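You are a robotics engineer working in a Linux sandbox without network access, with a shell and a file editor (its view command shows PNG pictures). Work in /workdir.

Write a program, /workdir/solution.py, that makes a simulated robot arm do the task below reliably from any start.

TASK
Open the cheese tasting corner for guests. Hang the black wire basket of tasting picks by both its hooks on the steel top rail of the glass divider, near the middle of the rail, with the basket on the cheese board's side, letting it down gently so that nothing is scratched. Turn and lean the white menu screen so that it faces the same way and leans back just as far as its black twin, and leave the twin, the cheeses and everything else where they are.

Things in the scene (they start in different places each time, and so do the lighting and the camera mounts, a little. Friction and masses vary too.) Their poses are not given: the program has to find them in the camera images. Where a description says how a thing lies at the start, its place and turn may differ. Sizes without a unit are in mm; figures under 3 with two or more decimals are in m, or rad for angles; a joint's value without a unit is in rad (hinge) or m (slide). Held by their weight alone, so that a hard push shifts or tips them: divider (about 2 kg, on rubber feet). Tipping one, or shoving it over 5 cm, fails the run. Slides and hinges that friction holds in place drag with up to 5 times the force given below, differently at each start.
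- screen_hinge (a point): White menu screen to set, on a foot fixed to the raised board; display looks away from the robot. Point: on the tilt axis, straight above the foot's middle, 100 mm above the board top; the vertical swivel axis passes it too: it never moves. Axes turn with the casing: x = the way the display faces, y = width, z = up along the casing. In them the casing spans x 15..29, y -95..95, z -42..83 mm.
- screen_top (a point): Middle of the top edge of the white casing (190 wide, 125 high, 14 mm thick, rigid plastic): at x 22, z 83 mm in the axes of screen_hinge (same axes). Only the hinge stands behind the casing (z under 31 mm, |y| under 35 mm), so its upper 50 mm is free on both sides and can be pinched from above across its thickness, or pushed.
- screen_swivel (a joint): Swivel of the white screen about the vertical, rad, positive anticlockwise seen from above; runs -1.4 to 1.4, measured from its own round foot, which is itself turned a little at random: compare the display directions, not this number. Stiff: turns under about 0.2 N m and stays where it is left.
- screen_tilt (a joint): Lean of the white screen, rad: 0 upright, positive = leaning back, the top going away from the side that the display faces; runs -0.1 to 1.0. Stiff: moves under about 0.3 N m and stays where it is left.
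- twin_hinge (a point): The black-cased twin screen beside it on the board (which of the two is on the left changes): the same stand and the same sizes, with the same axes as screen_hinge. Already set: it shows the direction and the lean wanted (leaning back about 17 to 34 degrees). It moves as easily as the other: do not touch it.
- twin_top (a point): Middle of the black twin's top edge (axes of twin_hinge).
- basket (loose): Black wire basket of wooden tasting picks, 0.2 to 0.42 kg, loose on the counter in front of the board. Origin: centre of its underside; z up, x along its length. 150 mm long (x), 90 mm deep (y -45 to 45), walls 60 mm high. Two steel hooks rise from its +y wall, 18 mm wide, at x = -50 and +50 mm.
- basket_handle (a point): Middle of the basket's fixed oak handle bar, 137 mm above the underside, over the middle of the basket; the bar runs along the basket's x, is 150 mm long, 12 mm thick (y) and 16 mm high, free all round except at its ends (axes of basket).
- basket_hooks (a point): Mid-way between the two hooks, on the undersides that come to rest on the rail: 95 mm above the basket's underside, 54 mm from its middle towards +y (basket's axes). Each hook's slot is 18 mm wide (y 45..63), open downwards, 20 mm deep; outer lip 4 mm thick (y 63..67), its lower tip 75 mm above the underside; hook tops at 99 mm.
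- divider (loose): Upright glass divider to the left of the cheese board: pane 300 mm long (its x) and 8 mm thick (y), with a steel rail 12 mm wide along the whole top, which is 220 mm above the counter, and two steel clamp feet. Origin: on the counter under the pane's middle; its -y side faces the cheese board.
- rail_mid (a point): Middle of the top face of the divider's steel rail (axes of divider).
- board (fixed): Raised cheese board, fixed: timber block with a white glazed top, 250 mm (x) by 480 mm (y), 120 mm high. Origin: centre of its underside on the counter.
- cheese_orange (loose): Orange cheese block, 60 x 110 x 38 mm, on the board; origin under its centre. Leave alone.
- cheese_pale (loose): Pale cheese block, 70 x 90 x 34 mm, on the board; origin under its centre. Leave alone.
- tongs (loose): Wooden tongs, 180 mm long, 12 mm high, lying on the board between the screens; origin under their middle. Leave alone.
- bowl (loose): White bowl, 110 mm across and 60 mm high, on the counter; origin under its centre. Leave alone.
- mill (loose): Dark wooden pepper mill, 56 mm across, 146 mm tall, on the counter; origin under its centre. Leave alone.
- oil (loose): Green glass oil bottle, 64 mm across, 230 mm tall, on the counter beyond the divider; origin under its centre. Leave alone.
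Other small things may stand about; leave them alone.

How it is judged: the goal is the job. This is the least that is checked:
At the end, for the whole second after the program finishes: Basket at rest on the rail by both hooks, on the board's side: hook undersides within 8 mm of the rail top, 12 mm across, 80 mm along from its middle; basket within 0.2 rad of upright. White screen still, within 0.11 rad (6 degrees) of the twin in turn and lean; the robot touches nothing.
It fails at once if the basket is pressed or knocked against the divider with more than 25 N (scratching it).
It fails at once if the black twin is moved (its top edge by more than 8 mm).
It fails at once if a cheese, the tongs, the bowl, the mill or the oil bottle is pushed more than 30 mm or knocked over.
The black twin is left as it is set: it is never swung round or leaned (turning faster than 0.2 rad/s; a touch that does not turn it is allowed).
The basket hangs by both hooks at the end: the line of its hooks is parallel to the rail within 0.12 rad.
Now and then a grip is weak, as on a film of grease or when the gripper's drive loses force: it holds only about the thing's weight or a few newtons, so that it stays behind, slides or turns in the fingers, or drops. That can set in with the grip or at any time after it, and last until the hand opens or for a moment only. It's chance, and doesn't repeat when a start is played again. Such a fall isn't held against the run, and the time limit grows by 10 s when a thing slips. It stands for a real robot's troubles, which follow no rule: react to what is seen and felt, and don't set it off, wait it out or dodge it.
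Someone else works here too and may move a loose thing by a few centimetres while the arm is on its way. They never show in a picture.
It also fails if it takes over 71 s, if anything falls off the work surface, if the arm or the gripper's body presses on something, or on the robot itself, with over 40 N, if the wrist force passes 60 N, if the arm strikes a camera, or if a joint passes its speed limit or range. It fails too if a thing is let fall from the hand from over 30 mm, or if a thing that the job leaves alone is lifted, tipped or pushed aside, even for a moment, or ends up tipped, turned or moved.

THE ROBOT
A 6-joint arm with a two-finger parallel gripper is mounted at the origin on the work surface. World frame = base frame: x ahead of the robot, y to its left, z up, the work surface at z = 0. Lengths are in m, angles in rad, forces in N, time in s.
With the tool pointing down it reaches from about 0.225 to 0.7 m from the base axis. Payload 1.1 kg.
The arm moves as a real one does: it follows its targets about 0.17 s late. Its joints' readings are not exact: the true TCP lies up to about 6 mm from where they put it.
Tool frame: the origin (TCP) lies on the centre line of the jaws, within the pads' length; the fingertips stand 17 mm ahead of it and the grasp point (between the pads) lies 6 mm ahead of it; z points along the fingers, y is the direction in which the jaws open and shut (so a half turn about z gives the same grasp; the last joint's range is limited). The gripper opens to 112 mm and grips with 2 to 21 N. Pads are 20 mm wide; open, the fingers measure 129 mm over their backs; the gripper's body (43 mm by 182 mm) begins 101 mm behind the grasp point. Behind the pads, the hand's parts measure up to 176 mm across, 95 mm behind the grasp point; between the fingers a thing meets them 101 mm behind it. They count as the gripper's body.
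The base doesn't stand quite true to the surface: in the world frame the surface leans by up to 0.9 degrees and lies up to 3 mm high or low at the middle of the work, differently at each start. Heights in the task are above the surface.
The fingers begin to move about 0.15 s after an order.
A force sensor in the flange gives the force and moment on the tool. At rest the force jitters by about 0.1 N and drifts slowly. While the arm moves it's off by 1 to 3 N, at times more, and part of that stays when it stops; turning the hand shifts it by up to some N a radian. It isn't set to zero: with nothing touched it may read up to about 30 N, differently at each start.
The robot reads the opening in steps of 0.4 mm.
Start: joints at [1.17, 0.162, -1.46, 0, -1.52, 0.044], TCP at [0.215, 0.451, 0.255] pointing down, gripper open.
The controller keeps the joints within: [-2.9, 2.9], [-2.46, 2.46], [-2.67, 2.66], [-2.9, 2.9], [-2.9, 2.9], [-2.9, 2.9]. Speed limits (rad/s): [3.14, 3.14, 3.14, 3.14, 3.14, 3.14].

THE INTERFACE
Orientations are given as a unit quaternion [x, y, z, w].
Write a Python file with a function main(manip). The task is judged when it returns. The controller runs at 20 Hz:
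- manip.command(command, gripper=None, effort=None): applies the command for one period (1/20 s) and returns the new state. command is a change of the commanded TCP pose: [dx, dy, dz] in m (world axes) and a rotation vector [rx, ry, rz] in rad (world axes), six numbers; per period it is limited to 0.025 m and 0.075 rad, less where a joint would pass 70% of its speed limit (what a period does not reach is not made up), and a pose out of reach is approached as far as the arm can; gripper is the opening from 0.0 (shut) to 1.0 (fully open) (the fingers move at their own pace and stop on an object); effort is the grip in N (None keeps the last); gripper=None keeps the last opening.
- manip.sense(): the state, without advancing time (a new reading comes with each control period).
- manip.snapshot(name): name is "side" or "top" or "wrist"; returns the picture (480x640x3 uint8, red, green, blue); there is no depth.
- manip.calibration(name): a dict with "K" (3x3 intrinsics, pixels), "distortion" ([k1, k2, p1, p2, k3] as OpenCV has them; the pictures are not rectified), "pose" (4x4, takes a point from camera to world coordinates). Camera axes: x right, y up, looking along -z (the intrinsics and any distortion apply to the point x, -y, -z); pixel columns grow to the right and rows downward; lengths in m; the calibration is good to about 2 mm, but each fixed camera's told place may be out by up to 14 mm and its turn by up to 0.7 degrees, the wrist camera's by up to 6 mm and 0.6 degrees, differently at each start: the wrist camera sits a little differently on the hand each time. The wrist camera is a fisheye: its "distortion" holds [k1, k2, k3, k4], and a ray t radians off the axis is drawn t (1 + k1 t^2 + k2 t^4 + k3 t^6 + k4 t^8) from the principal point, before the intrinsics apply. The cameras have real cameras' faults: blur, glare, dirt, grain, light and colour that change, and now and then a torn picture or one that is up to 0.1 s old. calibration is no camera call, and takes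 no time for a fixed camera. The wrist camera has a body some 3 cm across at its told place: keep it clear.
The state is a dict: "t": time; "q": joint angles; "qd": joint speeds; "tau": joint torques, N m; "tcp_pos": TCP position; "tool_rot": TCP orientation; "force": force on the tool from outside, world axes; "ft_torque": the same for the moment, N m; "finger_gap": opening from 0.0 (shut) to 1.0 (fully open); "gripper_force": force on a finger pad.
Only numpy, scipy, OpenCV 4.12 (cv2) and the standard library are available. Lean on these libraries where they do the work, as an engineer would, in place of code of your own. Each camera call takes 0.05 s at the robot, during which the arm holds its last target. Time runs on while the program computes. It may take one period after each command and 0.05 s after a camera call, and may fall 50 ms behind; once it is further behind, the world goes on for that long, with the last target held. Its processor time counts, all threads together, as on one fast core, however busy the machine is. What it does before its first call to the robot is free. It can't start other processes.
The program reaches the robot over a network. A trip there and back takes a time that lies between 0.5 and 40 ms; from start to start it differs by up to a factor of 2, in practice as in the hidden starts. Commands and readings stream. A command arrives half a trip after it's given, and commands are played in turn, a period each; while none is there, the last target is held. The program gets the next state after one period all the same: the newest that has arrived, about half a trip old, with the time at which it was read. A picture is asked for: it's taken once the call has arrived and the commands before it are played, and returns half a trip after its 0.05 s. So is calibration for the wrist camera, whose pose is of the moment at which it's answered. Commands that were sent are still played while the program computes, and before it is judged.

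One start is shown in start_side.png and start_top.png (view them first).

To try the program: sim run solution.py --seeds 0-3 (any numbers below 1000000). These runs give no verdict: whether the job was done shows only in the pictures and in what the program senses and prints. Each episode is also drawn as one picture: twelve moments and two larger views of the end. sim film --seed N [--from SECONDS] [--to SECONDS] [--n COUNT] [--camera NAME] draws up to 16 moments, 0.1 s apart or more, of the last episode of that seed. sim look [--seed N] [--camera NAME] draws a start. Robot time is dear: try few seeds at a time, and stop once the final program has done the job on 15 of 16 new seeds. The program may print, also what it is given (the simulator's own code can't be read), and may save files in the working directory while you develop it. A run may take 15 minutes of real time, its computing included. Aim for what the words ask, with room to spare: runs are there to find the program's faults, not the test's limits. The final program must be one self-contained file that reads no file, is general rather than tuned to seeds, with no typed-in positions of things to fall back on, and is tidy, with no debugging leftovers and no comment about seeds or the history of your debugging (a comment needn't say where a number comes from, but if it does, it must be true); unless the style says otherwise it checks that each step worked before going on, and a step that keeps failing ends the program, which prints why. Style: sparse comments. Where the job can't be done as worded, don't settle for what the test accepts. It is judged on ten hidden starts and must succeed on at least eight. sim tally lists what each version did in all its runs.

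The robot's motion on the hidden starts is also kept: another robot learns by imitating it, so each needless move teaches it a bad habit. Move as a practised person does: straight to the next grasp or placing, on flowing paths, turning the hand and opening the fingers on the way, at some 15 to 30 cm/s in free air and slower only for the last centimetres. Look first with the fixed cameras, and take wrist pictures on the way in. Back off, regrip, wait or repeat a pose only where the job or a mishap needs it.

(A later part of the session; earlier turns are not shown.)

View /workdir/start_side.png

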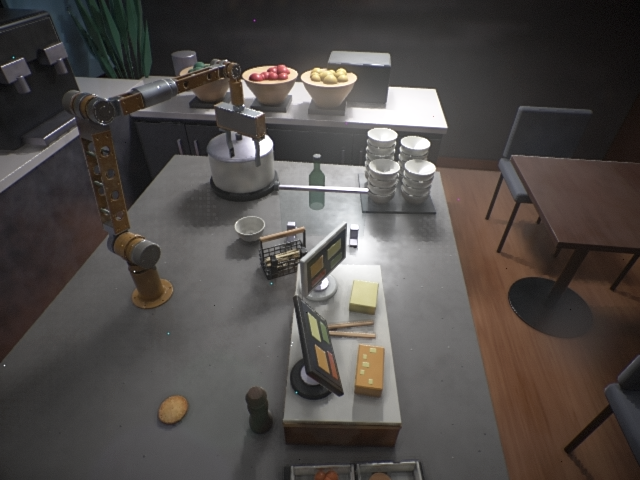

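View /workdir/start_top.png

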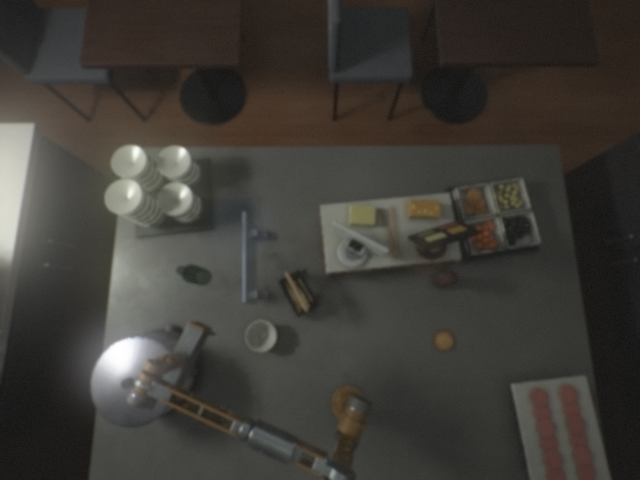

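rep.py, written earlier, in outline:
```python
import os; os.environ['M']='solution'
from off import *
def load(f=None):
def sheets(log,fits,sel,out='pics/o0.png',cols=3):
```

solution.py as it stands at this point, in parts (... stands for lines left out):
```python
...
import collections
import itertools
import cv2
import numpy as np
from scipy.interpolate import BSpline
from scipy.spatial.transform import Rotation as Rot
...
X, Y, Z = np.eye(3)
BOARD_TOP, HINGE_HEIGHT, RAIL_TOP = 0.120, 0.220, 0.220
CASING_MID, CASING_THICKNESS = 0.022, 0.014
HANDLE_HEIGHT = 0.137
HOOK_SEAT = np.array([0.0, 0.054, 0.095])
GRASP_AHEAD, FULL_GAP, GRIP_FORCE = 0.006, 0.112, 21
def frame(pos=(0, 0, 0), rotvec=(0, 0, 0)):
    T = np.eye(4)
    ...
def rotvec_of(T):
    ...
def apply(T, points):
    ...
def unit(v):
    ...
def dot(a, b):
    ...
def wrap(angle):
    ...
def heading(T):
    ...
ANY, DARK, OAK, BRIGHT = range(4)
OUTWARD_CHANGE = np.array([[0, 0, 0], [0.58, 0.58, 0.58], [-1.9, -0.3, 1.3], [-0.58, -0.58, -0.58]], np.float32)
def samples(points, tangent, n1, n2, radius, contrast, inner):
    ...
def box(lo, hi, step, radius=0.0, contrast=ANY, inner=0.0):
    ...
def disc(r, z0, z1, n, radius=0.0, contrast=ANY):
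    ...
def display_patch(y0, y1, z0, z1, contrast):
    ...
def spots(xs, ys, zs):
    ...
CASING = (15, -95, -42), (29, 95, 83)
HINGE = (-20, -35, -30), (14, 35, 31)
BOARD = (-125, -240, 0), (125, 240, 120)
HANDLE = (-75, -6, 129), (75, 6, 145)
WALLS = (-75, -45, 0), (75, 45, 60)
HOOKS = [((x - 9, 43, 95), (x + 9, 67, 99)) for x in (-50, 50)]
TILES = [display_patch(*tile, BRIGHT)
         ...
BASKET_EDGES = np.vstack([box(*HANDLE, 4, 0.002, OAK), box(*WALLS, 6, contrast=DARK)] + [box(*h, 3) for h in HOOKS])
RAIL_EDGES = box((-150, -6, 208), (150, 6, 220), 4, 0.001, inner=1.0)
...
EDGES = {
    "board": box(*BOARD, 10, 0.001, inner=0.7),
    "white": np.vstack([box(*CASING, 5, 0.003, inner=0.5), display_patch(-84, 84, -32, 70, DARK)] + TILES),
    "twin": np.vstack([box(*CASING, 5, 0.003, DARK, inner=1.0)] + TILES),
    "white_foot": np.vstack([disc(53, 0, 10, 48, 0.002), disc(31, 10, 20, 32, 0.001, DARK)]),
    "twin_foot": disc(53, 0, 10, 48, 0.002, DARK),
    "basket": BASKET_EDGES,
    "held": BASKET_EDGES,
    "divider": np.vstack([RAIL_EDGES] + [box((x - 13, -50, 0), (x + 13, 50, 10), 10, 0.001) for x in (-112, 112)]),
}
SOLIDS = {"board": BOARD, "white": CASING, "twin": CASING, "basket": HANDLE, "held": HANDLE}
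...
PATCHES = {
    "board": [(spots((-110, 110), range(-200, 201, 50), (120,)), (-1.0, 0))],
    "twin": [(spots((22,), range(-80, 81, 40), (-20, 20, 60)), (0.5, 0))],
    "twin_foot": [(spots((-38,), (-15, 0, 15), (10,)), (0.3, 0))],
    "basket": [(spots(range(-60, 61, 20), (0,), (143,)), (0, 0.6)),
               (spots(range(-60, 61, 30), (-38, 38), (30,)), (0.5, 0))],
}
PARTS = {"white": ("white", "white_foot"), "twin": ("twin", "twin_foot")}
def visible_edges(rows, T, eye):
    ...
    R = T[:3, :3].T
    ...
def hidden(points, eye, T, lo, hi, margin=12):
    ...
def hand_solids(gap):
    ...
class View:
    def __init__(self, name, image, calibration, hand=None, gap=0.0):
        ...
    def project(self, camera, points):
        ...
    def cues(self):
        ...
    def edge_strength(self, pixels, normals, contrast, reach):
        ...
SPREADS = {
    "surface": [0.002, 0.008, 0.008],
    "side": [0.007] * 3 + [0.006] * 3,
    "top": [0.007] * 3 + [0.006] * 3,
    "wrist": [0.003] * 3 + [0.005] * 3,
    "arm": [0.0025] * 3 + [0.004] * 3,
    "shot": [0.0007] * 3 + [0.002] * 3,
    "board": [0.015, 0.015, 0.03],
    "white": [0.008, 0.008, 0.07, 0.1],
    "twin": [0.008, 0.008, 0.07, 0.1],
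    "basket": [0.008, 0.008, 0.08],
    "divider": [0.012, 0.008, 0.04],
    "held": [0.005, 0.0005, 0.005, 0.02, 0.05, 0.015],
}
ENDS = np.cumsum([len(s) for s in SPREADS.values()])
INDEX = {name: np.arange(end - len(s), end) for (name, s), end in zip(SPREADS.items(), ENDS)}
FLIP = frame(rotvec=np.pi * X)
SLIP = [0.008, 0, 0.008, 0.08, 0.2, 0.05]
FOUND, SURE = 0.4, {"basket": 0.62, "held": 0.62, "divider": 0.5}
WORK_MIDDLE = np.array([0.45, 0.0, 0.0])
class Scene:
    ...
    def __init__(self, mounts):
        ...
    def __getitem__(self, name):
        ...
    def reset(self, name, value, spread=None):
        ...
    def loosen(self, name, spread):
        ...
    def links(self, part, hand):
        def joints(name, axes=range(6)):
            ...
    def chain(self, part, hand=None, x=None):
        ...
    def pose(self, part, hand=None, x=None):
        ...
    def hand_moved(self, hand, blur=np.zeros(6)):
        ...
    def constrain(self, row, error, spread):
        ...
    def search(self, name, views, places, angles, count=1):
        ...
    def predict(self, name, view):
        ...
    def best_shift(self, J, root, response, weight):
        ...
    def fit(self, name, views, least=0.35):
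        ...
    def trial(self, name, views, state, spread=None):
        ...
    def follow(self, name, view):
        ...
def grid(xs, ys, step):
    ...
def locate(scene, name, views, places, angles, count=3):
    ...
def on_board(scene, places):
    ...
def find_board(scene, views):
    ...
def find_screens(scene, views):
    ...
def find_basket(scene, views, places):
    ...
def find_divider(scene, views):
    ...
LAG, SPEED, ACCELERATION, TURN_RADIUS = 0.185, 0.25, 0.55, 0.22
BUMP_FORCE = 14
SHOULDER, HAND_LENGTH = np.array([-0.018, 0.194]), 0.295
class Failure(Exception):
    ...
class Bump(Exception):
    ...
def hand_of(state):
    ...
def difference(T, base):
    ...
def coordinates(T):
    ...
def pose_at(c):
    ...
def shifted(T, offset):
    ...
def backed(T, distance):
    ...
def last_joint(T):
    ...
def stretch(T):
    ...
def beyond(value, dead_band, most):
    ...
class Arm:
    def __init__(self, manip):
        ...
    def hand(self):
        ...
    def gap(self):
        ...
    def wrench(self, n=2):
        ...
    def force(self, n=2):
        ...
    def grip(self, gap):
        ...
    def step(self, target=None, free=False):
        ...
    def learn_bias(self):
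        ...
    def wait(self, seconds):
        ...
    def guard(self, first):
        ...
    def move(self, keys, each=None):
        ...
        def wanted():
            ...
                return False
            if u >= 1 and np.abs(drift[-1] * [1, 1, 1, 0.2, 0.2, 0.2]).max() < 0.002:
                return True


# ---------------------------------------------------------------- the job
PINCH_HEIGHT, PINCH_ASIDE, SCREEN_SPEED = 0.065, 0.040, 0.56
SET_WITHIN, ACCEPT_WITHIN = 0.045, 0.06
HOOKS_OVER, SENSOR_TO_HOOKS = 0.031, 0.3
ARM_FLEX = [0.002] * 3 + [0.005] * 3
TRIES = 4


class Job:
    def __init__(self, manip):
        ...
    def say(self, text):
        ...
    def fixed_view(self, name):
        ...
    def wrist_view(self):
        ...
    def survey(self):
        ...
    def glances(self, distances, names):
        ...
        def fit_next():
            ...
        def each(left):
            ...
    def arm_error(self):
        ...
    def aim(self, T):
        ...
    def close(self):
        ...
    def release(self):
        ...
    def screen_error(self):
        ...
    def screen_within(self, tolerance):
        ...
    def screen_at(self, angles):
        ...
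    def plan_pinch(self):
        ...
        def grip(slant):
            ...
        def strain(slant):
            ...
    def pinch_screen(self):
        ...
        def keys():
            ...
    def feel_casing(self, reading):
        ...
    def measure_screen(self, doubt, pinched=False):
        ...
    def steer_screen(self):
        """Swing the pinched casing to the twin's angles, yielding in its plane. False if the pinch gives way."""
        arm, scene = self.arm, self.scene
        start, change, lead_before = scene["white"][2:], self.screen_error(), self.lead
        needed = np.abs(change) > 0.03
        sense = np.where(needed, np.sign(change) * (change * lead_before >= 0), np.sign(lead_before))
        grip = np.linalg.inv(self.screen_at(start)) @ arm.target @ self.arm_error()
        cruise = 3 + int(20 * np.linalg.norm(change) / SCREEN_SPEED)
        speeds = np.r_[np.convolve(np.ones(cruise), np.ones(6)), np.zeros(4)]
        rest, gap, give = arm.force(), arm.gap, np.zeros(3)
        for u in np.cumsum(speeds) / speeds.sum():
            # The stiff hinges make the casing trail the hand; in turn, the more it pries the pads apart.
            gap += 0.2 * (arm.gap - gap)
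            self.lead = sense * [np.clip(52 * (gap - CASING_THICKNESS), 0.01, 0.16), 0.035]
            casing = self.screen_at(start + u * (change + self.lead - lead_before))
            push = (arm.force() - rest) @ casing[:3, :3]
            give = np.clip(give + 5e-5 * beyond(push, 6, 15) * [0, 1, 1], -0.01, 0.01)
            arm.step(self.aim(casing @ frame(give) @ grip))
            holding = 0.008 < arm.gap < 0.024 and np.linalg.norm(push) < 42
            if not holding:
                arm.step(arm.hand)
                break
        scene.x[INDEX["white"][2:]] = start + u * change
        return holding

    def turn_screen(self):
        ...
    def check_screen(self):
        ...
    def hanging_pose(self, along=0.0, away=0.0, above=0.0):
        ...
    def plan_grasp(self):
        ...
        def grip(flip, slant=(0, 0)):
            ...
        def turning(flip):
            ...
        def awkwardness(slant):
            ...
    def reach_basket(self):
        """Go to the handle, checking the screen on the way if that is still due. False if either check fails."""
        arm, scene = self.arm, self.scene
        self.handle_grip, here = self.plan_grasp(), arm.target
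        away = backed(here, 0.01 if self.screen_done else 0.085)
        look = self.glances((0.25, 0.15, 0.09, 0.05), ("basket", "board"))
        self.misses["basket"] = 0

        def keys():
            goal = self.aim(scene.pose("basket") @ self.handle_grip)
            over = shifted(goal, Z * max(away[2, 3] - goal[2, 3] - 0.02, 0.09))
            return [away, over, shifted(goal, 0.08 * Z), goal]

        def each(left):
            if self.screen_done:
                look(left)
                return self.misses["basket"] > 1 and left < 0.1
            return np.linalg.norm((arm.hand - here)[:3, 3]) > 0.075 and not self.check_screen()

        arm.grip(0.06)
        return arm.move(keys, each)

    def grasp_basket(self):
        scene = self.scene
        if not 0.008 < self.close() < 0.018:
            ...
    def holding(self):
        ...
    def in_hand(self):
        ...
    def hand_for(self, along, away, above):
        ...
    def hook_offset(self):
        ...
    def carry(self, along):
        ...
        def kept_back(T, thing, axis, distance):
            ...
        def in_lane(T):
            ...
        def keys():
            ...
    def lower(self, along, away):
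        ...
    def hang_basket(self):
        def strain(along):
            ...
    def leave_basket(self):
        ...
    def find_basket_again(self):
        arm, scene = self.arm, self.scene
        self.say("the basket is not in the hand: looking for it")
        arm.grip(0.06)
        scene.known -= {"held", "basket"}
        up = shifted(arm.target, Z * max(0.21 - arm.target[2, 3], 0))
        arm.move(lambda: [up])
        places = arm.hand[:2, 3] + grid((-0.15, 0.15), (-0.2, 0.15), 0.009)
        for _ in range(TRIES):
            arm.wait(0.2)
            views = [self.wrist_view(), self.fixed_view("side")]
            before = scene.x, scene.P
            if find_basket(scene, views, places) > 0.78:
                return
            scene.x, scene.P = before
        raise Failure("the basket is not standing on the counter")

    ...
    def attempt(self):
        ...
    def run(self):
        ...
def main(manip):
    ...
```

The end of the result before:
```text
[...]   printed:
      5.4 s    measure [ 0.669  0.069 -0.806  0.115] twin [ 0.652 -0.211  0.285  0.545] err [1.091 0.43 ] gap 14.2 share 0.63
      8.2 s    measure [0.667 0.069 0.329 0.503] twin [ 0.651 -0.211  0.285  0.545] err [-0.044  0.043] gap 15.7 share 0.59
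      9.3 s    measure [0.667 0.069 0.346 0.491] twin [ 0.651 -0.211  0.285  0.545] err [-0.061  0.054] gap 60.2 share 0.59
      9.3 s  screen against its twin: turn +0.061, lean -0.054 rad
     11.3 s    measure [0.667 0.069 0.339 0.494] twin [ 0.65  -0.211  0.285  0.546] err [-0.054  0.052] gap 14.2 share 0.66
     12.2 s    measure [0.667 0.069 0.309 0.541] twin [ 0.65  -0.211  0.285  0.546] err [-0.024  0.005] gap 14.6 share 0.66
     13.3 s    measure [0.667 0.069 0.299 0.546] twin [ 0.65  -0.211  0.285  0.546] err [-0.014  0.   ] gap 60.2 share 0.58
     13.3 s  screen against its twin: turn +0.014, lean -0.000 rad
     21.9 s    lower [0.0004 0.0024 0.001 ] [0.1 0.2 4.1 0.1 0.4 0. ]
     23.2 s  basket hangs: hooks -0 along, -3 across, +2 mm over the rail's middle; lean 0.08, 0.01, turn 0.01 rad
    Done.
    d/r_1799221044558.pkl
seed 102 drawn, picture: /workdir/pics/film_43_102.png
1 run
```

```bash
cd /workdir; cat > lagfit.py <<'E'
from rep import *
rows=[]
for f in sorted(glob.glob('d/r_*'))[5:]:
    log,fits=load(f); ms=[g for g in fits if g[1]=='white' and len(g[2])==2 and g[2][0][0]=='wrist' and g[2][0][2]<.024]
    ci=[i for i,l in enumerate(log) if l[0]=='command']; k0=next(j for j,i in enumerate(ci) if log[i][2]['gripper_force']>1)
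    r0=[log[i][2] for i in ci[k0-5:k0-2]]; M0=np.mean([r['ft_torque'] for r in r0],0); F0=np.mean([r['force'] for r in r0],0)
    if len(ms)<2: continue
    for g in ms[1:2]:
        if np.abs(g[4][INDEX['white'][2]]-ms[0][4][INDEX['white'][2]])<.3: continue
        last=[log[i][2] for i in ci if i<g[0]][-12:-4]; H=g[2][0][1]; n=H[:3,1]*np.sign(H[0,1]); a=np.array([np.arctan2(n[1],n[0]),np.arcsin(n[2])]); w=g[4][INDEX['white'][2:]]
        M=(np.mean([r['ft_torque'] for r in last],0)-M0)@H[:3,:3]; F=(np.mean([r['force'] for r in last],0)-F0)@H[:3,:3]
        rows.append([*(a-w),g[2][0][2]*1e3-14,*M,*F,H[2,0],w[1]]); print(f[-10:-4],np.array(rows[-1]))
R=np.array(rows)
for name,cols in (('gap',[2]),('Mz',[5]),('gap Mz',[2,5]),('gap,gap*Mz',None)):
    A=np.c_[np.ones(len(R)),R[:,cols] if cols else np.c_[R[:,2],R[:,2]*np.clip(R[:,5]/.5,-1,1)]]; c=np.linalg.lstsq(A,R[:,:2],rcond=None)[0]; print(name,c.T,(A@c-R[:,:2]).std(0),np.abs(A@c-R[:,:2]).max(0))
E
python3 lagfit.py
```

```text
797848 [ 0.014  0.064  0.949 -0.625 -0.676  0.483 -5.338  6.443  0.14   0.172  0.393]
798038 [ 0.1    0.035  1.736 -1.46  -0.324  0.294 -1.902  9.082  3.214  0.149  0.32 ]
798348 [ 0.031  0.036  0.556 -0.605 -0.931  0.374 -4.785  7.002  2.759  0.212  0.442]
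798933 [ 0.083  0.065  1.736 -0.738 -0.011  0.189 -3.57   4.909 -0.104  0.236  0.382]
832952 [ 0.02   0.039  0.556  0.054  0.091  0.417  2.084  0.458 -3.076  0.451  0.371]
833727 [ 0.07   0.072  1.343 -0.721 -0.194  0.555  0.719  5.598 -0.814  0.442  0.315]
949059 [ 0.068  0.067  1.736 -0.453 -0.427  0.569  2.002  4.826 -1.253  0.317  0.325]
958661 [ 0.029  0.048  0.949 -0.929 -0.567  0.27  -3.115  6.541 -1.217  0.432  0.408]
960844 [ 0.033 -0.     0.556 -1.526 -1.19   0.755  2.28   6.562  2.764  0.256  0.499]
383242 [ 0.173  0.063  2.916 -1.767 -0.276  0.378  3.53   8.167  6.676  0.219  0.396]
383813 [ 0.066  0.039  0.949 -0.773 -1.787  0.124 -6.849  4.899  3.146  0.206  0.477]
385297 [ 0.126  0.097  2.523 -1.408 -0.967  0.582 -3.613 10.06   2.592  0.508  0.387]
386389 [ 0.102  0.098  2.523 -0.302 -0.35   0.431 -1.825  2.4    1.42   0.401  0.374]
425586 [ 0.136  0.023  1.736 -0.897 -0.43   0.427 -1.451  3.697  3.721  0.178  0.517]
441651 [0.04  0.083 1.736 0.019 0.021 0.531 3.37  5.945 0.575 0.295 0.505]
795624 [ 0.09   0.115  2.13  -0.338  0.208  0.254  3.768  6.     2.242  0.349  0.401]
804572 [ 0.037  0.003  0.556 -0.573 -0.507  0.553 -1.513  2.924 -1.987  0.348  0.405]
805217 [ 0.001 -0.002  0.163  0.06   0.1    0.064 -1.413  0.06   0.399 -0.022  0.395]
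808301 [ 0.1    0.061  1.736 -0.707 -0.523  0.406  0.686  4.734 -0.828  0.266  0.376]
044558 [ 0.044  0.085  1.736 -0.138  0.035  0.299  1.385  4.512 -0.59   0.251  0.503]
gap [[-0.005  0.051]
 [ 0.008  0.032]] [0.023 0.022] [0.053 0.041]
Mz [[0.063 0.013]
 [0.053 0.004]] [0.044 0.032] [0.105 0.061]
gap Mz [[-0.003  0.051 -0.005]
 [ 0.011  0.032 -0.007]] [0.023 0.022] [0.053 0.041]
gap,gap*Mz [[-0.005  0.056 -0.006]
 [ 0.008  0.034 -0.002]] [0.023 0.022] [0.054 0.041]
```

```bash
cd /workdir; python3 - <<'E'
exec(open('ed.py').read())
rep("            # The stiff hinges make the casing trail the hand; in turn, the more it pries the pads apart.","            # The stiff hinges make the casing trail the hand, the more so the further it pries the pads apart.")
rep("self.lead = sense * [np.clip(52 * (gap - CASING_THICKNESS), 0.01, 0.16), 0.035]","self.lead = sense * np.clip(np.array([49, 33]) * (gap - CASING_THICKNESS), 0.01, [0.16, 0.1])")
rep("0.045, 0.06\n","0.045, 0.065\n")
save()
E
sim run solution.py --seeds 200-207 | grep -v drawn
```

```text
seed 200: ran (18.95 s, 0.99 s of it while the program computed)
  peaks (forces smoothed over 0.04 s; joint_speed as a share of its limit): {'wrist_N': 8.85, 'joint_speed': 0.24}
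  printed:
      9.1 s  screen against its twin: turn +0.002, lean -0.021 rad
     17.6 s  basket hangs: hooks +1 along, -4 across, +2 mm over the rail's middle; lean 0.08, -0.00, turn 0.01 rad
    Done.
seed 201: ran (20.92 s, 0.96 s of it while the program computed)
  peaks (forces smoothed over 0.04 s; joint_speed as a share of its limit): {'wrist_N': 9.41, 'joint_speed': 0.43}
  printed:
     11.0 s  screen against its twin: turn +0.001, lean +0.008 rad
     19.6 s  basket hangs: hooks +1 along, -3 across, -1 mm over the rail's middle; lean 0.07, -0.00, turn 0.00 rad
    Done.
seed 202: ran (18.44 s, 1.01 s of it while the program computed)
  peaks (forces smoothed over 0.04 s; joint_speed as a share of its limit): {'wrist_N': 7.9, 'joint_speed': 0.25}
  printed:
      9.3 s  screen against its twin: turn -0.007, lean -0.015 rad
     17.1 s  basket hangs: hooks +0 along, -3 across, +0 mm over the rail's middle; lean 0.08, 0.00, turn 0.01 rad
    Done.
seed 203: ran (25.23 s, 1.23 s of it while the program computed)
  peaks (forces smoothed over 0.04 s; joint_speed as a share of its limit): {'wrist_N': 11.6, 'joint_speed': 0.59}; upsets: ['basket was moved 23 mm at 12.6 s']
  printed:
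     10.8 s  screen against its twin: turn +0.013, lean +0.004 rad
     14.4 s  the basket is not in the hand: looking for it
     23.9 s  basket hangs: hooks +0 along, -4 across, -1 mm over the rail's middle; lean 0.07, 0.00, turn 0.01 rad
    Done.
seed 204: ran (21.27 s, 0.97 s of it while the program computed)
  peaks (forces smoothed over 0.04 s; joint_speed as a share of its limit): {'wrist_N': 6.48, 'joint_speed': 0.43}
  printed:
     10.2 s  screen against its twin: turn -0.007, lean -0.001 rad
     19.9 s  basket hangs: hooks +2 along, -3 across, +1 mm over the rail's middle; lean 0.07, -0.01, turn 0.00 rad
    Done.
seed 205: ran (20.49 s, 0.95 s of it while the program computed)
  peaks (forces smoothed over 0.04 s; joint_speed as a share of its limit): {'wrist_N': 9.09, 'joint_speed': 0.52}; upsets: ['basket was moved 21 mm at 11.3 s']
  printed:
      9.9 s  screen against its twin: turn +0.036, lean -0.038 rad
     19.2 s  basket hangs: hooks +1 along, -4 across, -0 mm over the rail's middle; lean 0.07, -0.00, turn 0.00 rad
    Done.
seed 206: ran (19.69 s, 0.89 s of it while the program computed)
  peaks (forces smoothed over 0.04 s; joint_speed as a share of its limit): {'wrist_N': 6.81, 'joint_speed': 0.36}; upsets: ['basket was moved 22 mm at 10.8 s']
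  printed:
      9.5 s  screen against its twin: turn -0.037, lean +0.007 rad
     18.4 s  basket hangs: hooks +0 along, -3 across, -0 mm over the rail's middle; lean 0.08, -0.00, turn 0.00 rad
    Done.
seed 207: ran (18.89 s, 0.97 s of it while the program computed)
  peaks (forces smoothed over 0.04 s; joint_speed as a share of its limit): {'wrist_N': 11.2, 'joint_speed': 0.26}; upsets: ['basket was moved 16 mm at 9.9 s']
  printed:
      9.0 s  screen against its twin: turn -0.006, lean +0.002 rad
     17.6 s  basket hangs: hooks +2 along, -3 across, +1 mm over the rail's middle; lean 0.08, 0.01, turn 0.00 rad
    Done.
8 run
```

```bash
cd /workdir; sim film --seed 203 --from 12.2 --to 16.7 --n 16 --camera wrist; python3 mkdev.py; sim run dev.py --seeds 203; python3 rep.py 11 17;  python3 -c "
from rep import *
l,f=load(); trace(l,12.4,15.2,2)
for g in f:
    if g[1]=='basket' and g[2][0][0]=='wrist': print(g[0],round(g[3],2),g[4][INDEX['basket']])"
```

View /workdir/pics/o0.png

```text
picture: /workdir/pics/part_1_203.png
seed 203: ran (22.3 s, 1.01 s of it while the program computed)
  peaks (forces smoothed over 0.04 s; joint_speed as a share of its limit): {'wrist_N': 11.52, 'joint_speed': 0.59}; upsets: ['basket was moved 23 mm at 12.6 s']
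  printed:
      6.2 s    measure [ 0.582 -0.259 -0.701  0.026] twin [0.604 0.019 0.205 0.447] err [0.906 0.42 ] gap 14.2 share 0.66
      8.8 s    measure [ 0.582 -0.26   0.152  0.444] twin [0.603 0.018 0.204 0.448] err [0.052 0.004] gap 15.7 share 0.69
      9.6 s    measure [ 0.582 -0.259  0.215  0.454] twin [0.603 0.019 0.204 0.45 ] err [-0.011 -0.005] gap 15.7 share 0.65
     10.8 s    measure [ 0.582 -0.259  0.218  0.452] twin [0.603 0.018 0.204 0.451] err [-0.014 -0.001] gap 60.2 share 0.69
     10.8 s  screen against its twin: turn +0.014, lean +0.001 rad
     19.7 s    lower [ 0.0003  0.002  -0.0019] [-0.7 -0.4  5.8  0.1  0.3 -0. ]
     20.9 s  basket hangs: hooks -1 along, -3 across, -2 mm over the rail's middle; lean 0.06, 0.00, turn 0.01 rad
    Done.
    d/r_1799221254518.pkl
seed 203 drawn, picture: /workdir/pics/film_52_203.png
1 run
12.44 [418.6  96.8 227.4] F [-2.9  9.   0.5] M [-0.2  -0.15  0.03] gap 60.2 gf 0.0
12.54 [418.   95.8 210.8] F [-3.2  8.1  2.5] M [-0.21 -0.08  0.04] gap 60.2 gf 0.0
12.72 [418.6  94.1 182.3] F [-3.9  8.2  2.8] M [-0.21 -0.09  0.04] gap 60.2 gf 0.0
12.82 [419.2  94.3 169.9] F [-3.8  7.9  1.7] M [-0.23 -0.07  0.01] gap 60.2 gf 0.0
12.92 [418.7  94.5 159.1] F [-3.6  7.8  2. ] M [-0.2  -0.1   0.04] gap 60.2 gf 0.0
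13.02 [417.8  94.6 151.2] F [-3.8  7.6  2.2] M [-0.19 -0.09  0.04] gap 60.2 gf 0.0
13.12 [417.5  94.8 145.1] F [-4.2  7.5  2.7] M [-0.15 -0.11  0.05] gap 60.2 gf 0.0
13.22 [417.3  94.9 139.7] F [-4.   8.3  1.8] M [-0.21 -0.09  0.04] gap 60.2 gf 0.0
13.32 [417.   94.9 136.5] F [-3.1  8.6  3.3] M [-0.18 -0.05  0.01] gap 59.0 gf 0.0
13.42 [416.6  95.6 135.8] F [-2.8  8.7  3.4] M [-0.06 -0.02  0.03] gap 48.8 gf 0.4
13.52 [415.8  97.1 135.6] F [-4.2  8.3  3.3] M [ 0.01 -0.02  0.03] gap 35.4 gf 0.5
13.62 [415.2  96.9 135.1] F [-3.7  9.1  2.4] M [-0.07 -0.02  0.03] gap 22.0 gf 0.5
13.72 [415.5  96.1 134.9] F [-3.6  8.7  1.9] M [-0.06 -0.04  0.04] gap 11.8 gf 21.0
13.82 [415.7  95.7 134.9] F [-4.6  9.1  3.2] M [-0.01  0.06  0.04] gap 11.8 gf 21.0
13.92 [416.1  95.3 134.9] F [-4.8  9.3  2.3] M [-0.05 -0.    0.03] gap 11.8 gf 21.0
14.02 [416.2  94.9 134.9] F [-4.8  9.   0.7] M [-0.11 -0.06  0.06] gap 11.8 gf 21.0
14.12 [413.   92.8 138.8] F [-3.2  7.  -2.4] M [-0.2  -0.06  0.04] gap 11.8 gf 21.0
14.22 [412.6  90.6 151.8] F [-4.6  6.8 -2.1] M [-0.32 -0.14  0.05] gap 11.8 gf 21.0
14.32 [415.2  91.8 170.6] F [-3.7  8.9 -1.2] M [-0.21 -0.31  0.04] gap 11.8 gf 21.0
14.42 [413.6  91.1 192.9] F [-4.   8.3 -0.1] M [-0.2  -0.11  0.04] gap 11.8 gf 21.0
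14.52 [411.1  91.3 217.1] F [-3.6  7.8 -0.3] M [-0.18 -0.17  0.05] gap 11.8 gf 21.0
14.62 [406.2  91.6 241.4] F [-2.9  6.8 -0.9] M [-0.18 -0.17  0.03] gap 11.8 gf 21.0
14.72 [397.8  92.5 264.7] F [-3.3  8.  -0.8] M [-0.24 -0.13  0.04] gap 11.8 gf 21.0
14.82 [387.   95.9 284.3] F [-5.   9.1  0.1] M [-0.21 -0.12  0.04] gap 11.8 gf 21.0
14.92 [378.6 101.6 296. ] F [-4.9  7.2  0.2] M [-0.19 -0.04  0.03] gap 11.8 gf 21.0
15.02 [374.8 108.6 302.6] F [-4.   6.9 -0.4] M [-0.14 -0.09  0.01] gap 11.8 gf 21.0
15.12 [372.2 115.7 306.5] F [-4.2  7.2 -1.5] M [-0.17 -0.08 -0.02] gap 11.8 gf 21.0
231 0.51 [ 0.415  0.102 -2.818]
231 0.51 [ 0.417  0.1   -2.816]
231 0.26 [ 0.418  0.098 -3.08 ]
240 0.75 [ 0.414  0.1   -2.808]
247 0.78 [ 0.414  0.1   -2.808]
253 0.76 [ 0.414  0.1   -2.809]
276 0.76 [ 0.414  0.1   -2.811]
276 0.58 [0.414 0.1   0.332]
```

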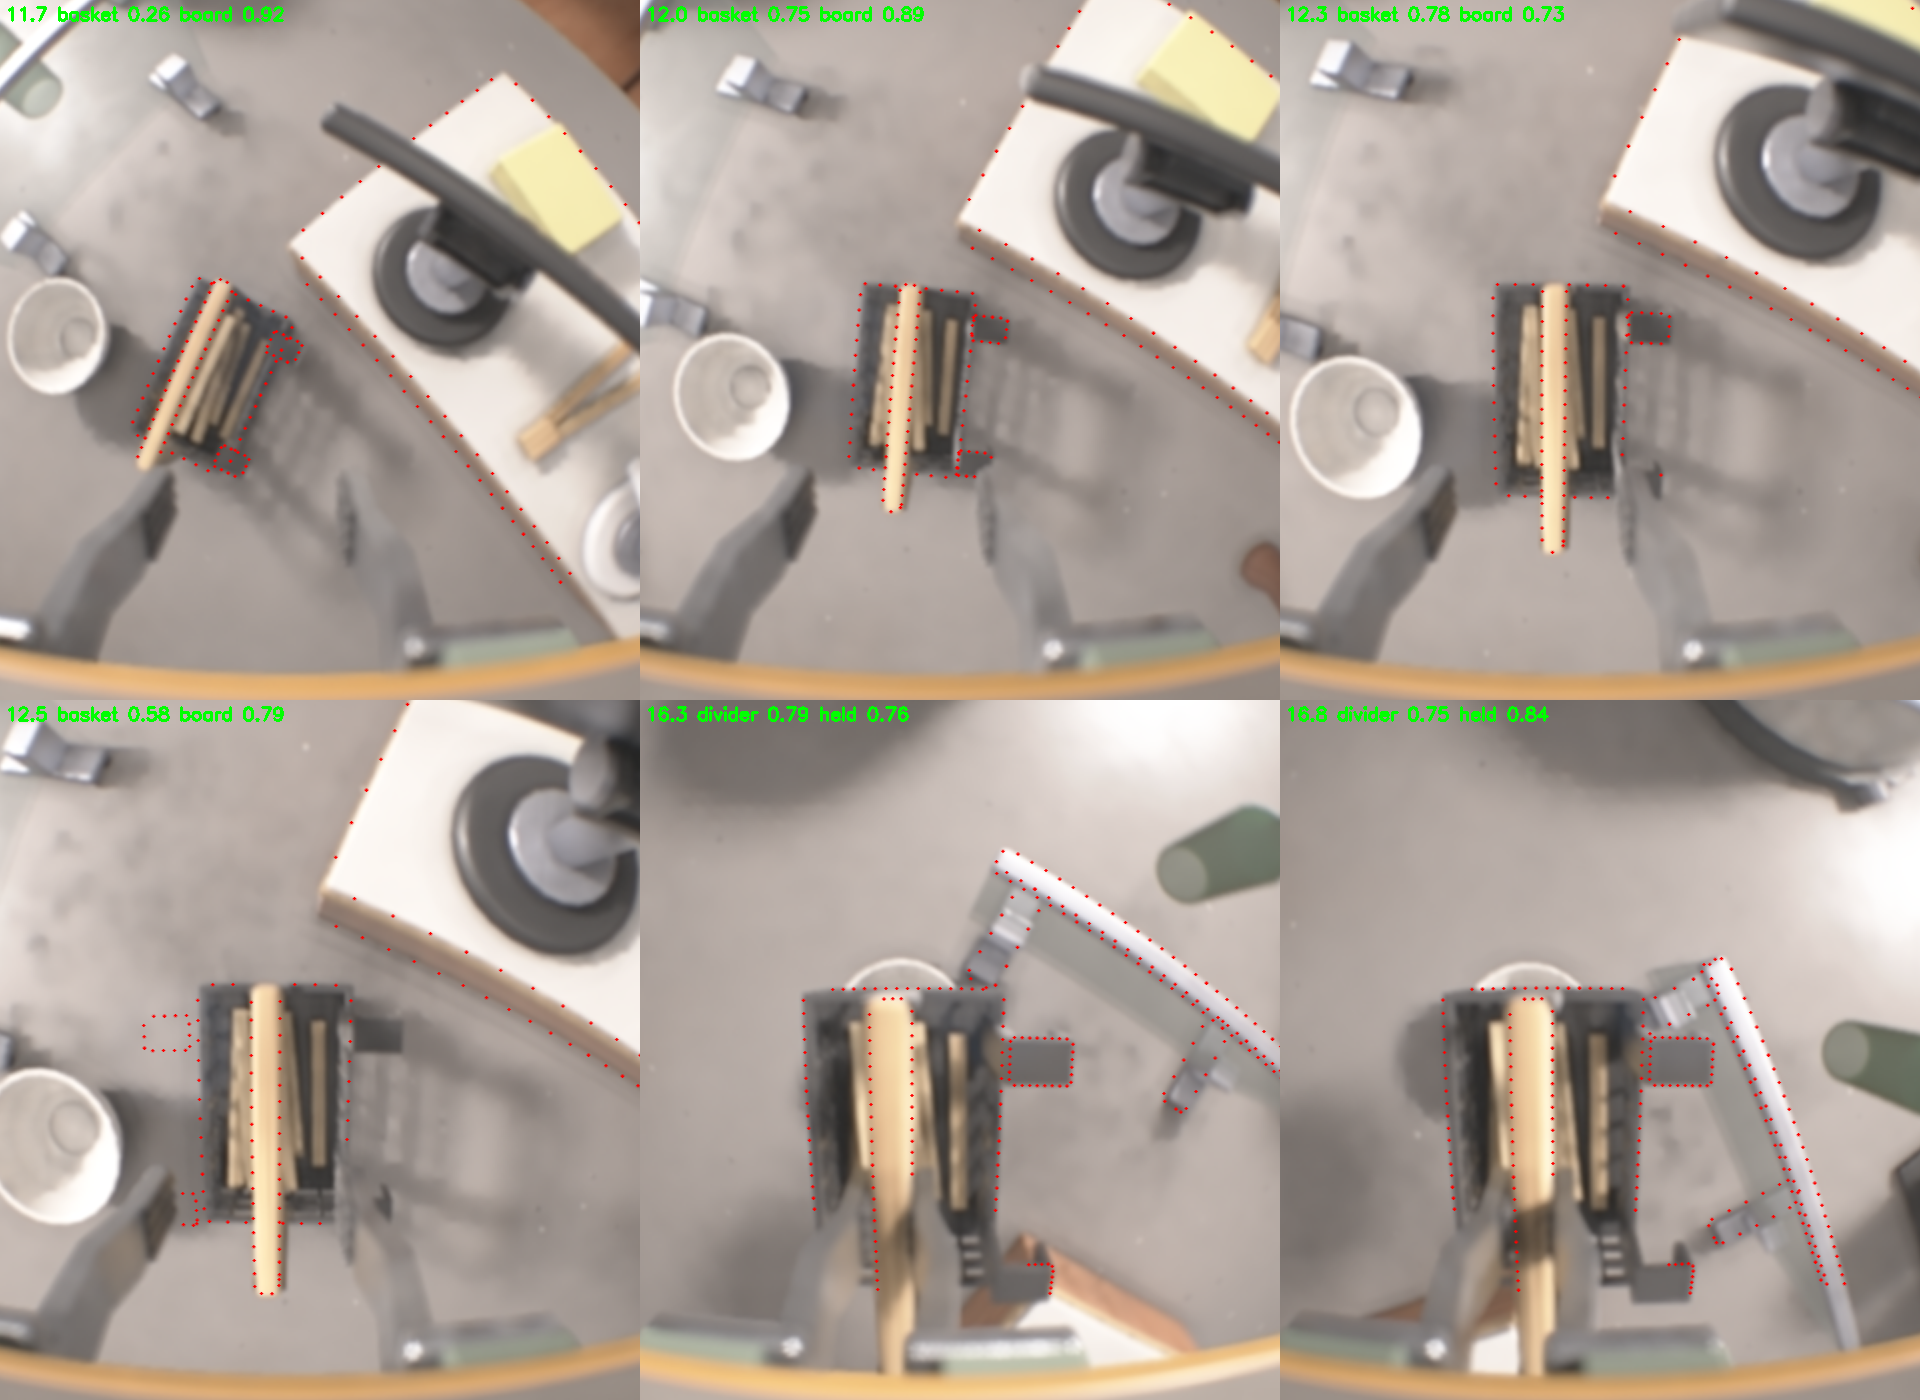

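View /workdir/pics/part_1_203.png

```bash
cd /workdir; python3 - <<'E'
from rep import *
for key,t in (('1799221254518',12.6),('1799221044558',14.9),('1799220805217',16.5),('1799220425586',11.2),('1799220383242',10.5),('1799219960844',12.0),('1799219957809',15.7),('1799219798933',11.0),('1799219641693',11.6),('1799219442668',11.8)):
    l,f=load('d/r_%s.pkl'%key); cm=[x[2] for x in l if x[0]=='command']; r=min(cm,key=lambda r:abs(r['t']-t)); b=[g for g in f if g[1]=='basket'][0][4][INDEX['basket']]
    print(key,r['tcp_pos'],np.hypot(*(r['tcp_pos'][:2]-b[:2])).round(3))
E
```

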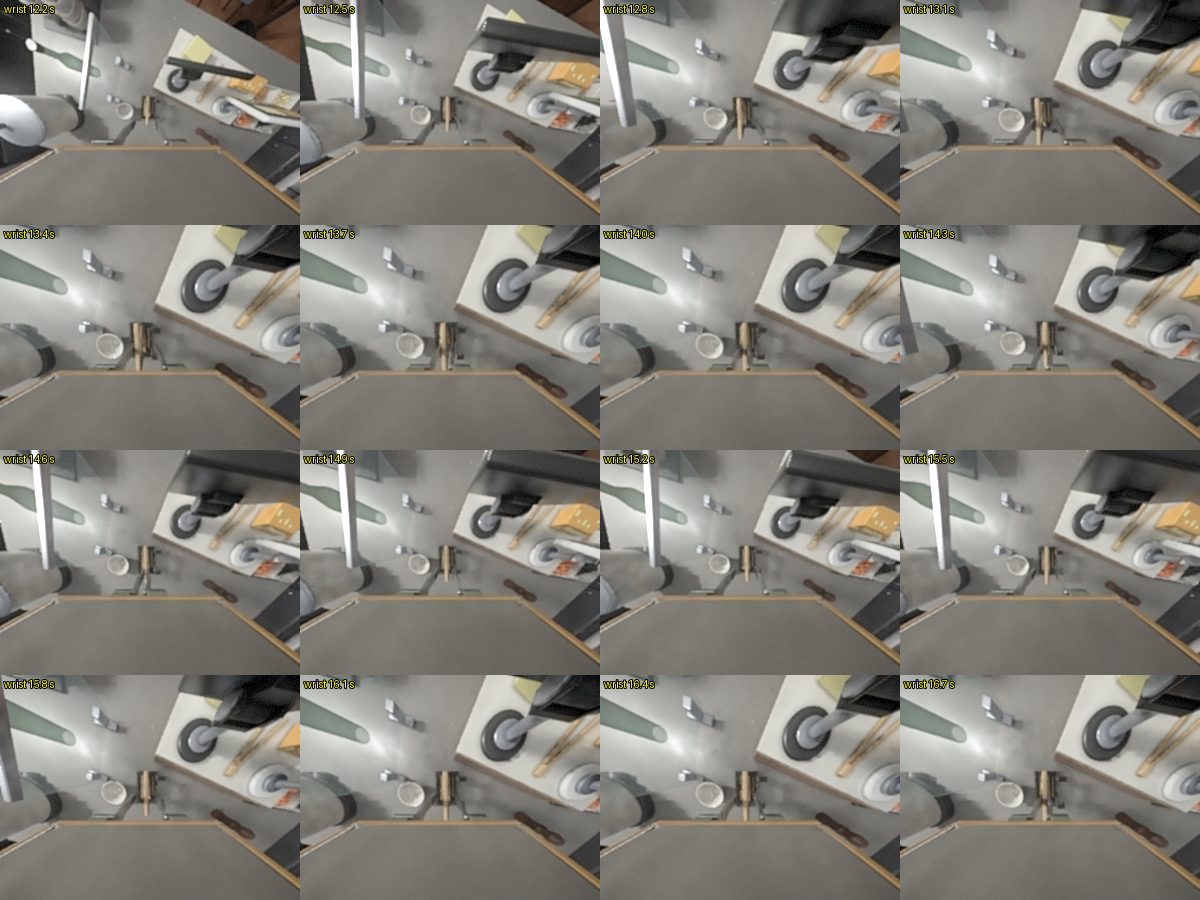

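```text
1799221254518 [0.418 0.096 0.211] 0.013
1799221044558 [ 0.425 -0.253  0.252] 0.003
1799220805217 [ 0.491 -0.143  0.32 ] 0.015
1799220425586 [ 0.425 -0.11   0.22 ] 0.006
1799220383242 [ 0.454 -0.091  0.261] 0.005
1799219960844 [0.46  0.021 0.3  ] 0.012
1799219957809 [ 0.44  -0.031  0.286] 0.003
1799219798933 [0.453 0.009 0.292] 0.007
1799219641693 [0.485 0.05  0.204] 0.016
1799219442668 [ 0.455 -0.151  0.306] 0.009
```

```bash
cd /workdir; python3 - <<'E'
exec(open('ed.py').read())
rep("(0.25, 0.15, 0.09, 0.05), (\"basket\"","(0.25, 0.14, 0.075, 0.028), (\"basket\"")
s=s.replace("arm.grip(0.06)","arm.grip(HANDLE_OPENING)")
rep("HOOKS_OVER, SENSOR_TO_HOOKS = 0.031, 0.3","HANDLE_OPENING, HOOKS_OVER, SENSOR_TO_HOOKS = 0.078, 0.031, 0.3")
save()
E
python3 mkdev.py; sim run dev.py --seeds 203 | grep -v drawn; python3 -c "
from rep import *
l,f=load()
for g in f:
    if g[1]=='basket' and g[2][0][0]=='wrist': print(g[0],g[2][0][1][:3,3],round(g[3],2),g[4][INDEX['basket']])
trace(l,12.4,14.3,2)"; OPENBLAS_NUM_THREADS=1 python3 clr.py | grep -E "reach|carry"
```

```text
seed 203: ran (22.41 s, 0.97 s of it while the program computed)
  peaks (forces smoothed over 0.04 s; joint_speed as a share of its limit): {'wrist_N': 11.53, 'joint_speed': 0.6}; upsets: ['basket was moved 23 mm at 12.6 s']
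  printed:
      6.3 s    measure [ 0.582 -0.259 -0.701  0.031] twin [0.604 0.019 0.206 0.446] err [0.907 0.415] gap 14.2 share 0.67
      8.8 s    measure [ 0.582 -0.26   0.156  0.439] twin [0.603 0.018 0.205 0.447] err [0.05  0.009] gap 15.7 share 0.68
      9.6 s    measure [ 0.582 -0.26   0.216  0.454] twin [0.603 0.018 0.205 0.449] err [-0.011 -0.005] gap 15.7 share 0.66
     10.8 s    measure [ 0.582 -0.26   0.218  0.451] twin [0.603 0.018 0.205 0.45 ] err [-0.014 -0.002] gap 77.9 share 0.69
     10.8 s  screen against its twin: turn +0.014, lean +0.002 rad
     19.9 s    lower [ 0.0019  0.0008 -0.0017] [-0.6 -1.9  6.7 -0.   0.3  0. ]
     21.1 s  basket hangs: hooks +1 along, -3 across, -2 mm over the rail's middle; lean 0.06, 0.00, turn 0.00 rad
    Done.
    d/r_1799221333902.pkl
1 run
231 [0.442 0.01  0.34 ] 0.52 [ 0.415  0.102 -2.819]
231 [0.442 0.01  0.34 ] 0.52 [ 0.417  0.1   -2.817]
231 [0.442 0.01  0.34 ] 0.26 [ 0.414  0.086 -3.109]
241 [0.419 0.087 0.301] 0.74 [ 0.414  0.1   -2.808]
249 [0.418 0.097 0.23 ] 0.75 [ 0.414  0.1   -2.81 ]
256 [0.418 0.095 0.183] 0.2 [ 0.414  0.1   -2.809]
256 [0.418 0.095 0.183] 0.58 [ 0.401  0.119 -2.808]
256 [0.418 0.095 0.183] 0.46 [ 0.423  0.129 -2.821]
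279 [0.418 0.095 0.183] 0.57 [ 0.402  0.119 -2.808]
279 [0.418 0.095 0.183] 0.38 [0.402 0.119 0.337]
12.55 [418.8  96.9 207.3] F [-2.8  8.8  1.1] M [-0.19 -0.07  0.03] gap 77.9 gf 0.0
12.65 [418.2  95.5 192.8] F [-3.4  8.9  1.8] M [-0.21 -0.11  0.05] gap 77.9 gf 0.0
12.82 [418.2  94.6 168.5] F [-3.8  8.2  2. ] M [-0.19 -0.07  0.02] gap 77.9 gf 0.0
12.93 [418.6  94.3 159.4] F [-3.4  6.6  1.8] M [-0.27 -0.1   0.06] gap 77.9 gf 0.0
13.03 [414.5  99.7 151. ] F [-3.   6.8  2.2] M [-0.19 -0.07  0.03] gap 77.9 gf 0.0
13.12 [408.4 106.9 144.1] F [-4.4  7.6  2.2] M [-0.18 -0.1   0.03] gap 77.9 gf 0.0
13.22 [405.7 113.3 139.4] F [-3.5  8.7  1.8] M [-0.13 -0.08  0.03] gap 77.9 gf 0.0
13.32 [405.5 114.2 136.9] F [-3.   8.1  3.3] M [-0.19 -0.07  0.04] gap 77.1 gf 0.0
13.43 [405.3 114.4 135.8] F [-3.1  8.2  2.7] M [-0.17 -0.06  0.01] gap 66.5 gf 0.0
13.53 [405.4 113.9 135.3] F [-3.3  8.1  2.3] M [-0.19 -0.08  0.02] gap 53.5 gf 0.0
13.62 [405.6 112.8 135.1] F [-3.6  8.4  2.3] M [-0.19 -0.1   0.04] gap 40.1 gf 0.0
13.72 [405.5 112.8 134.9] F [-3.8  8.6  2.1] M [-0.22 -0.1   0.05] gap 26.8 gf 0.0
13.82 [405.6 112.8 134.8] F [-4.3  8.1  2.2] M [-0.21 -0.12  0.05] gap 13.4 gf 0.0
13.93 [405.6 112.6 134.8] F [-3.9  8.3  1.1] M [-0.38 -0.17  0.05] gap 11.8 gf 21.0
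14.03 [405.6 112.7 134.8] F [-4.3  7.6  1.6] M [-0.39 -0.17  0.04] gap 11.8 gf 21.0
14.12 [405.5 112.9 134.8] F [-4.   7.5  1.7] M [-0.38 -0.15  0.05] gap 11.8 gf 21.0
14.22 [402.8 112.8 135.5] F [-4.3  8.4 -3.1] M [-0.17 -0.11  0.02] gap 11.8 gf 21.0
reach twin [ 25.25  35.89  53.38 120.57] 51
reach white [11.05 20.84 23.72 27.68] 5
-stretchreach  [-787.78 -769.65 -753.86 -686.22] 43
-q6reach  [-2.67 -2.64 -2.48 -1.99] 129
carry twin [ 25.25  37.12  48.8  101.03] 51
carry white [ 24.46  33.05  48.85 100.43] 85
carry divider [16.26 21.15 26.91 30.69] 27
-stretchcarry  [-795.72 -794.66 -792.07 -756.49] 118
-q6carry  [-2.85 -2.82 -2.71 -2.41] 37
```

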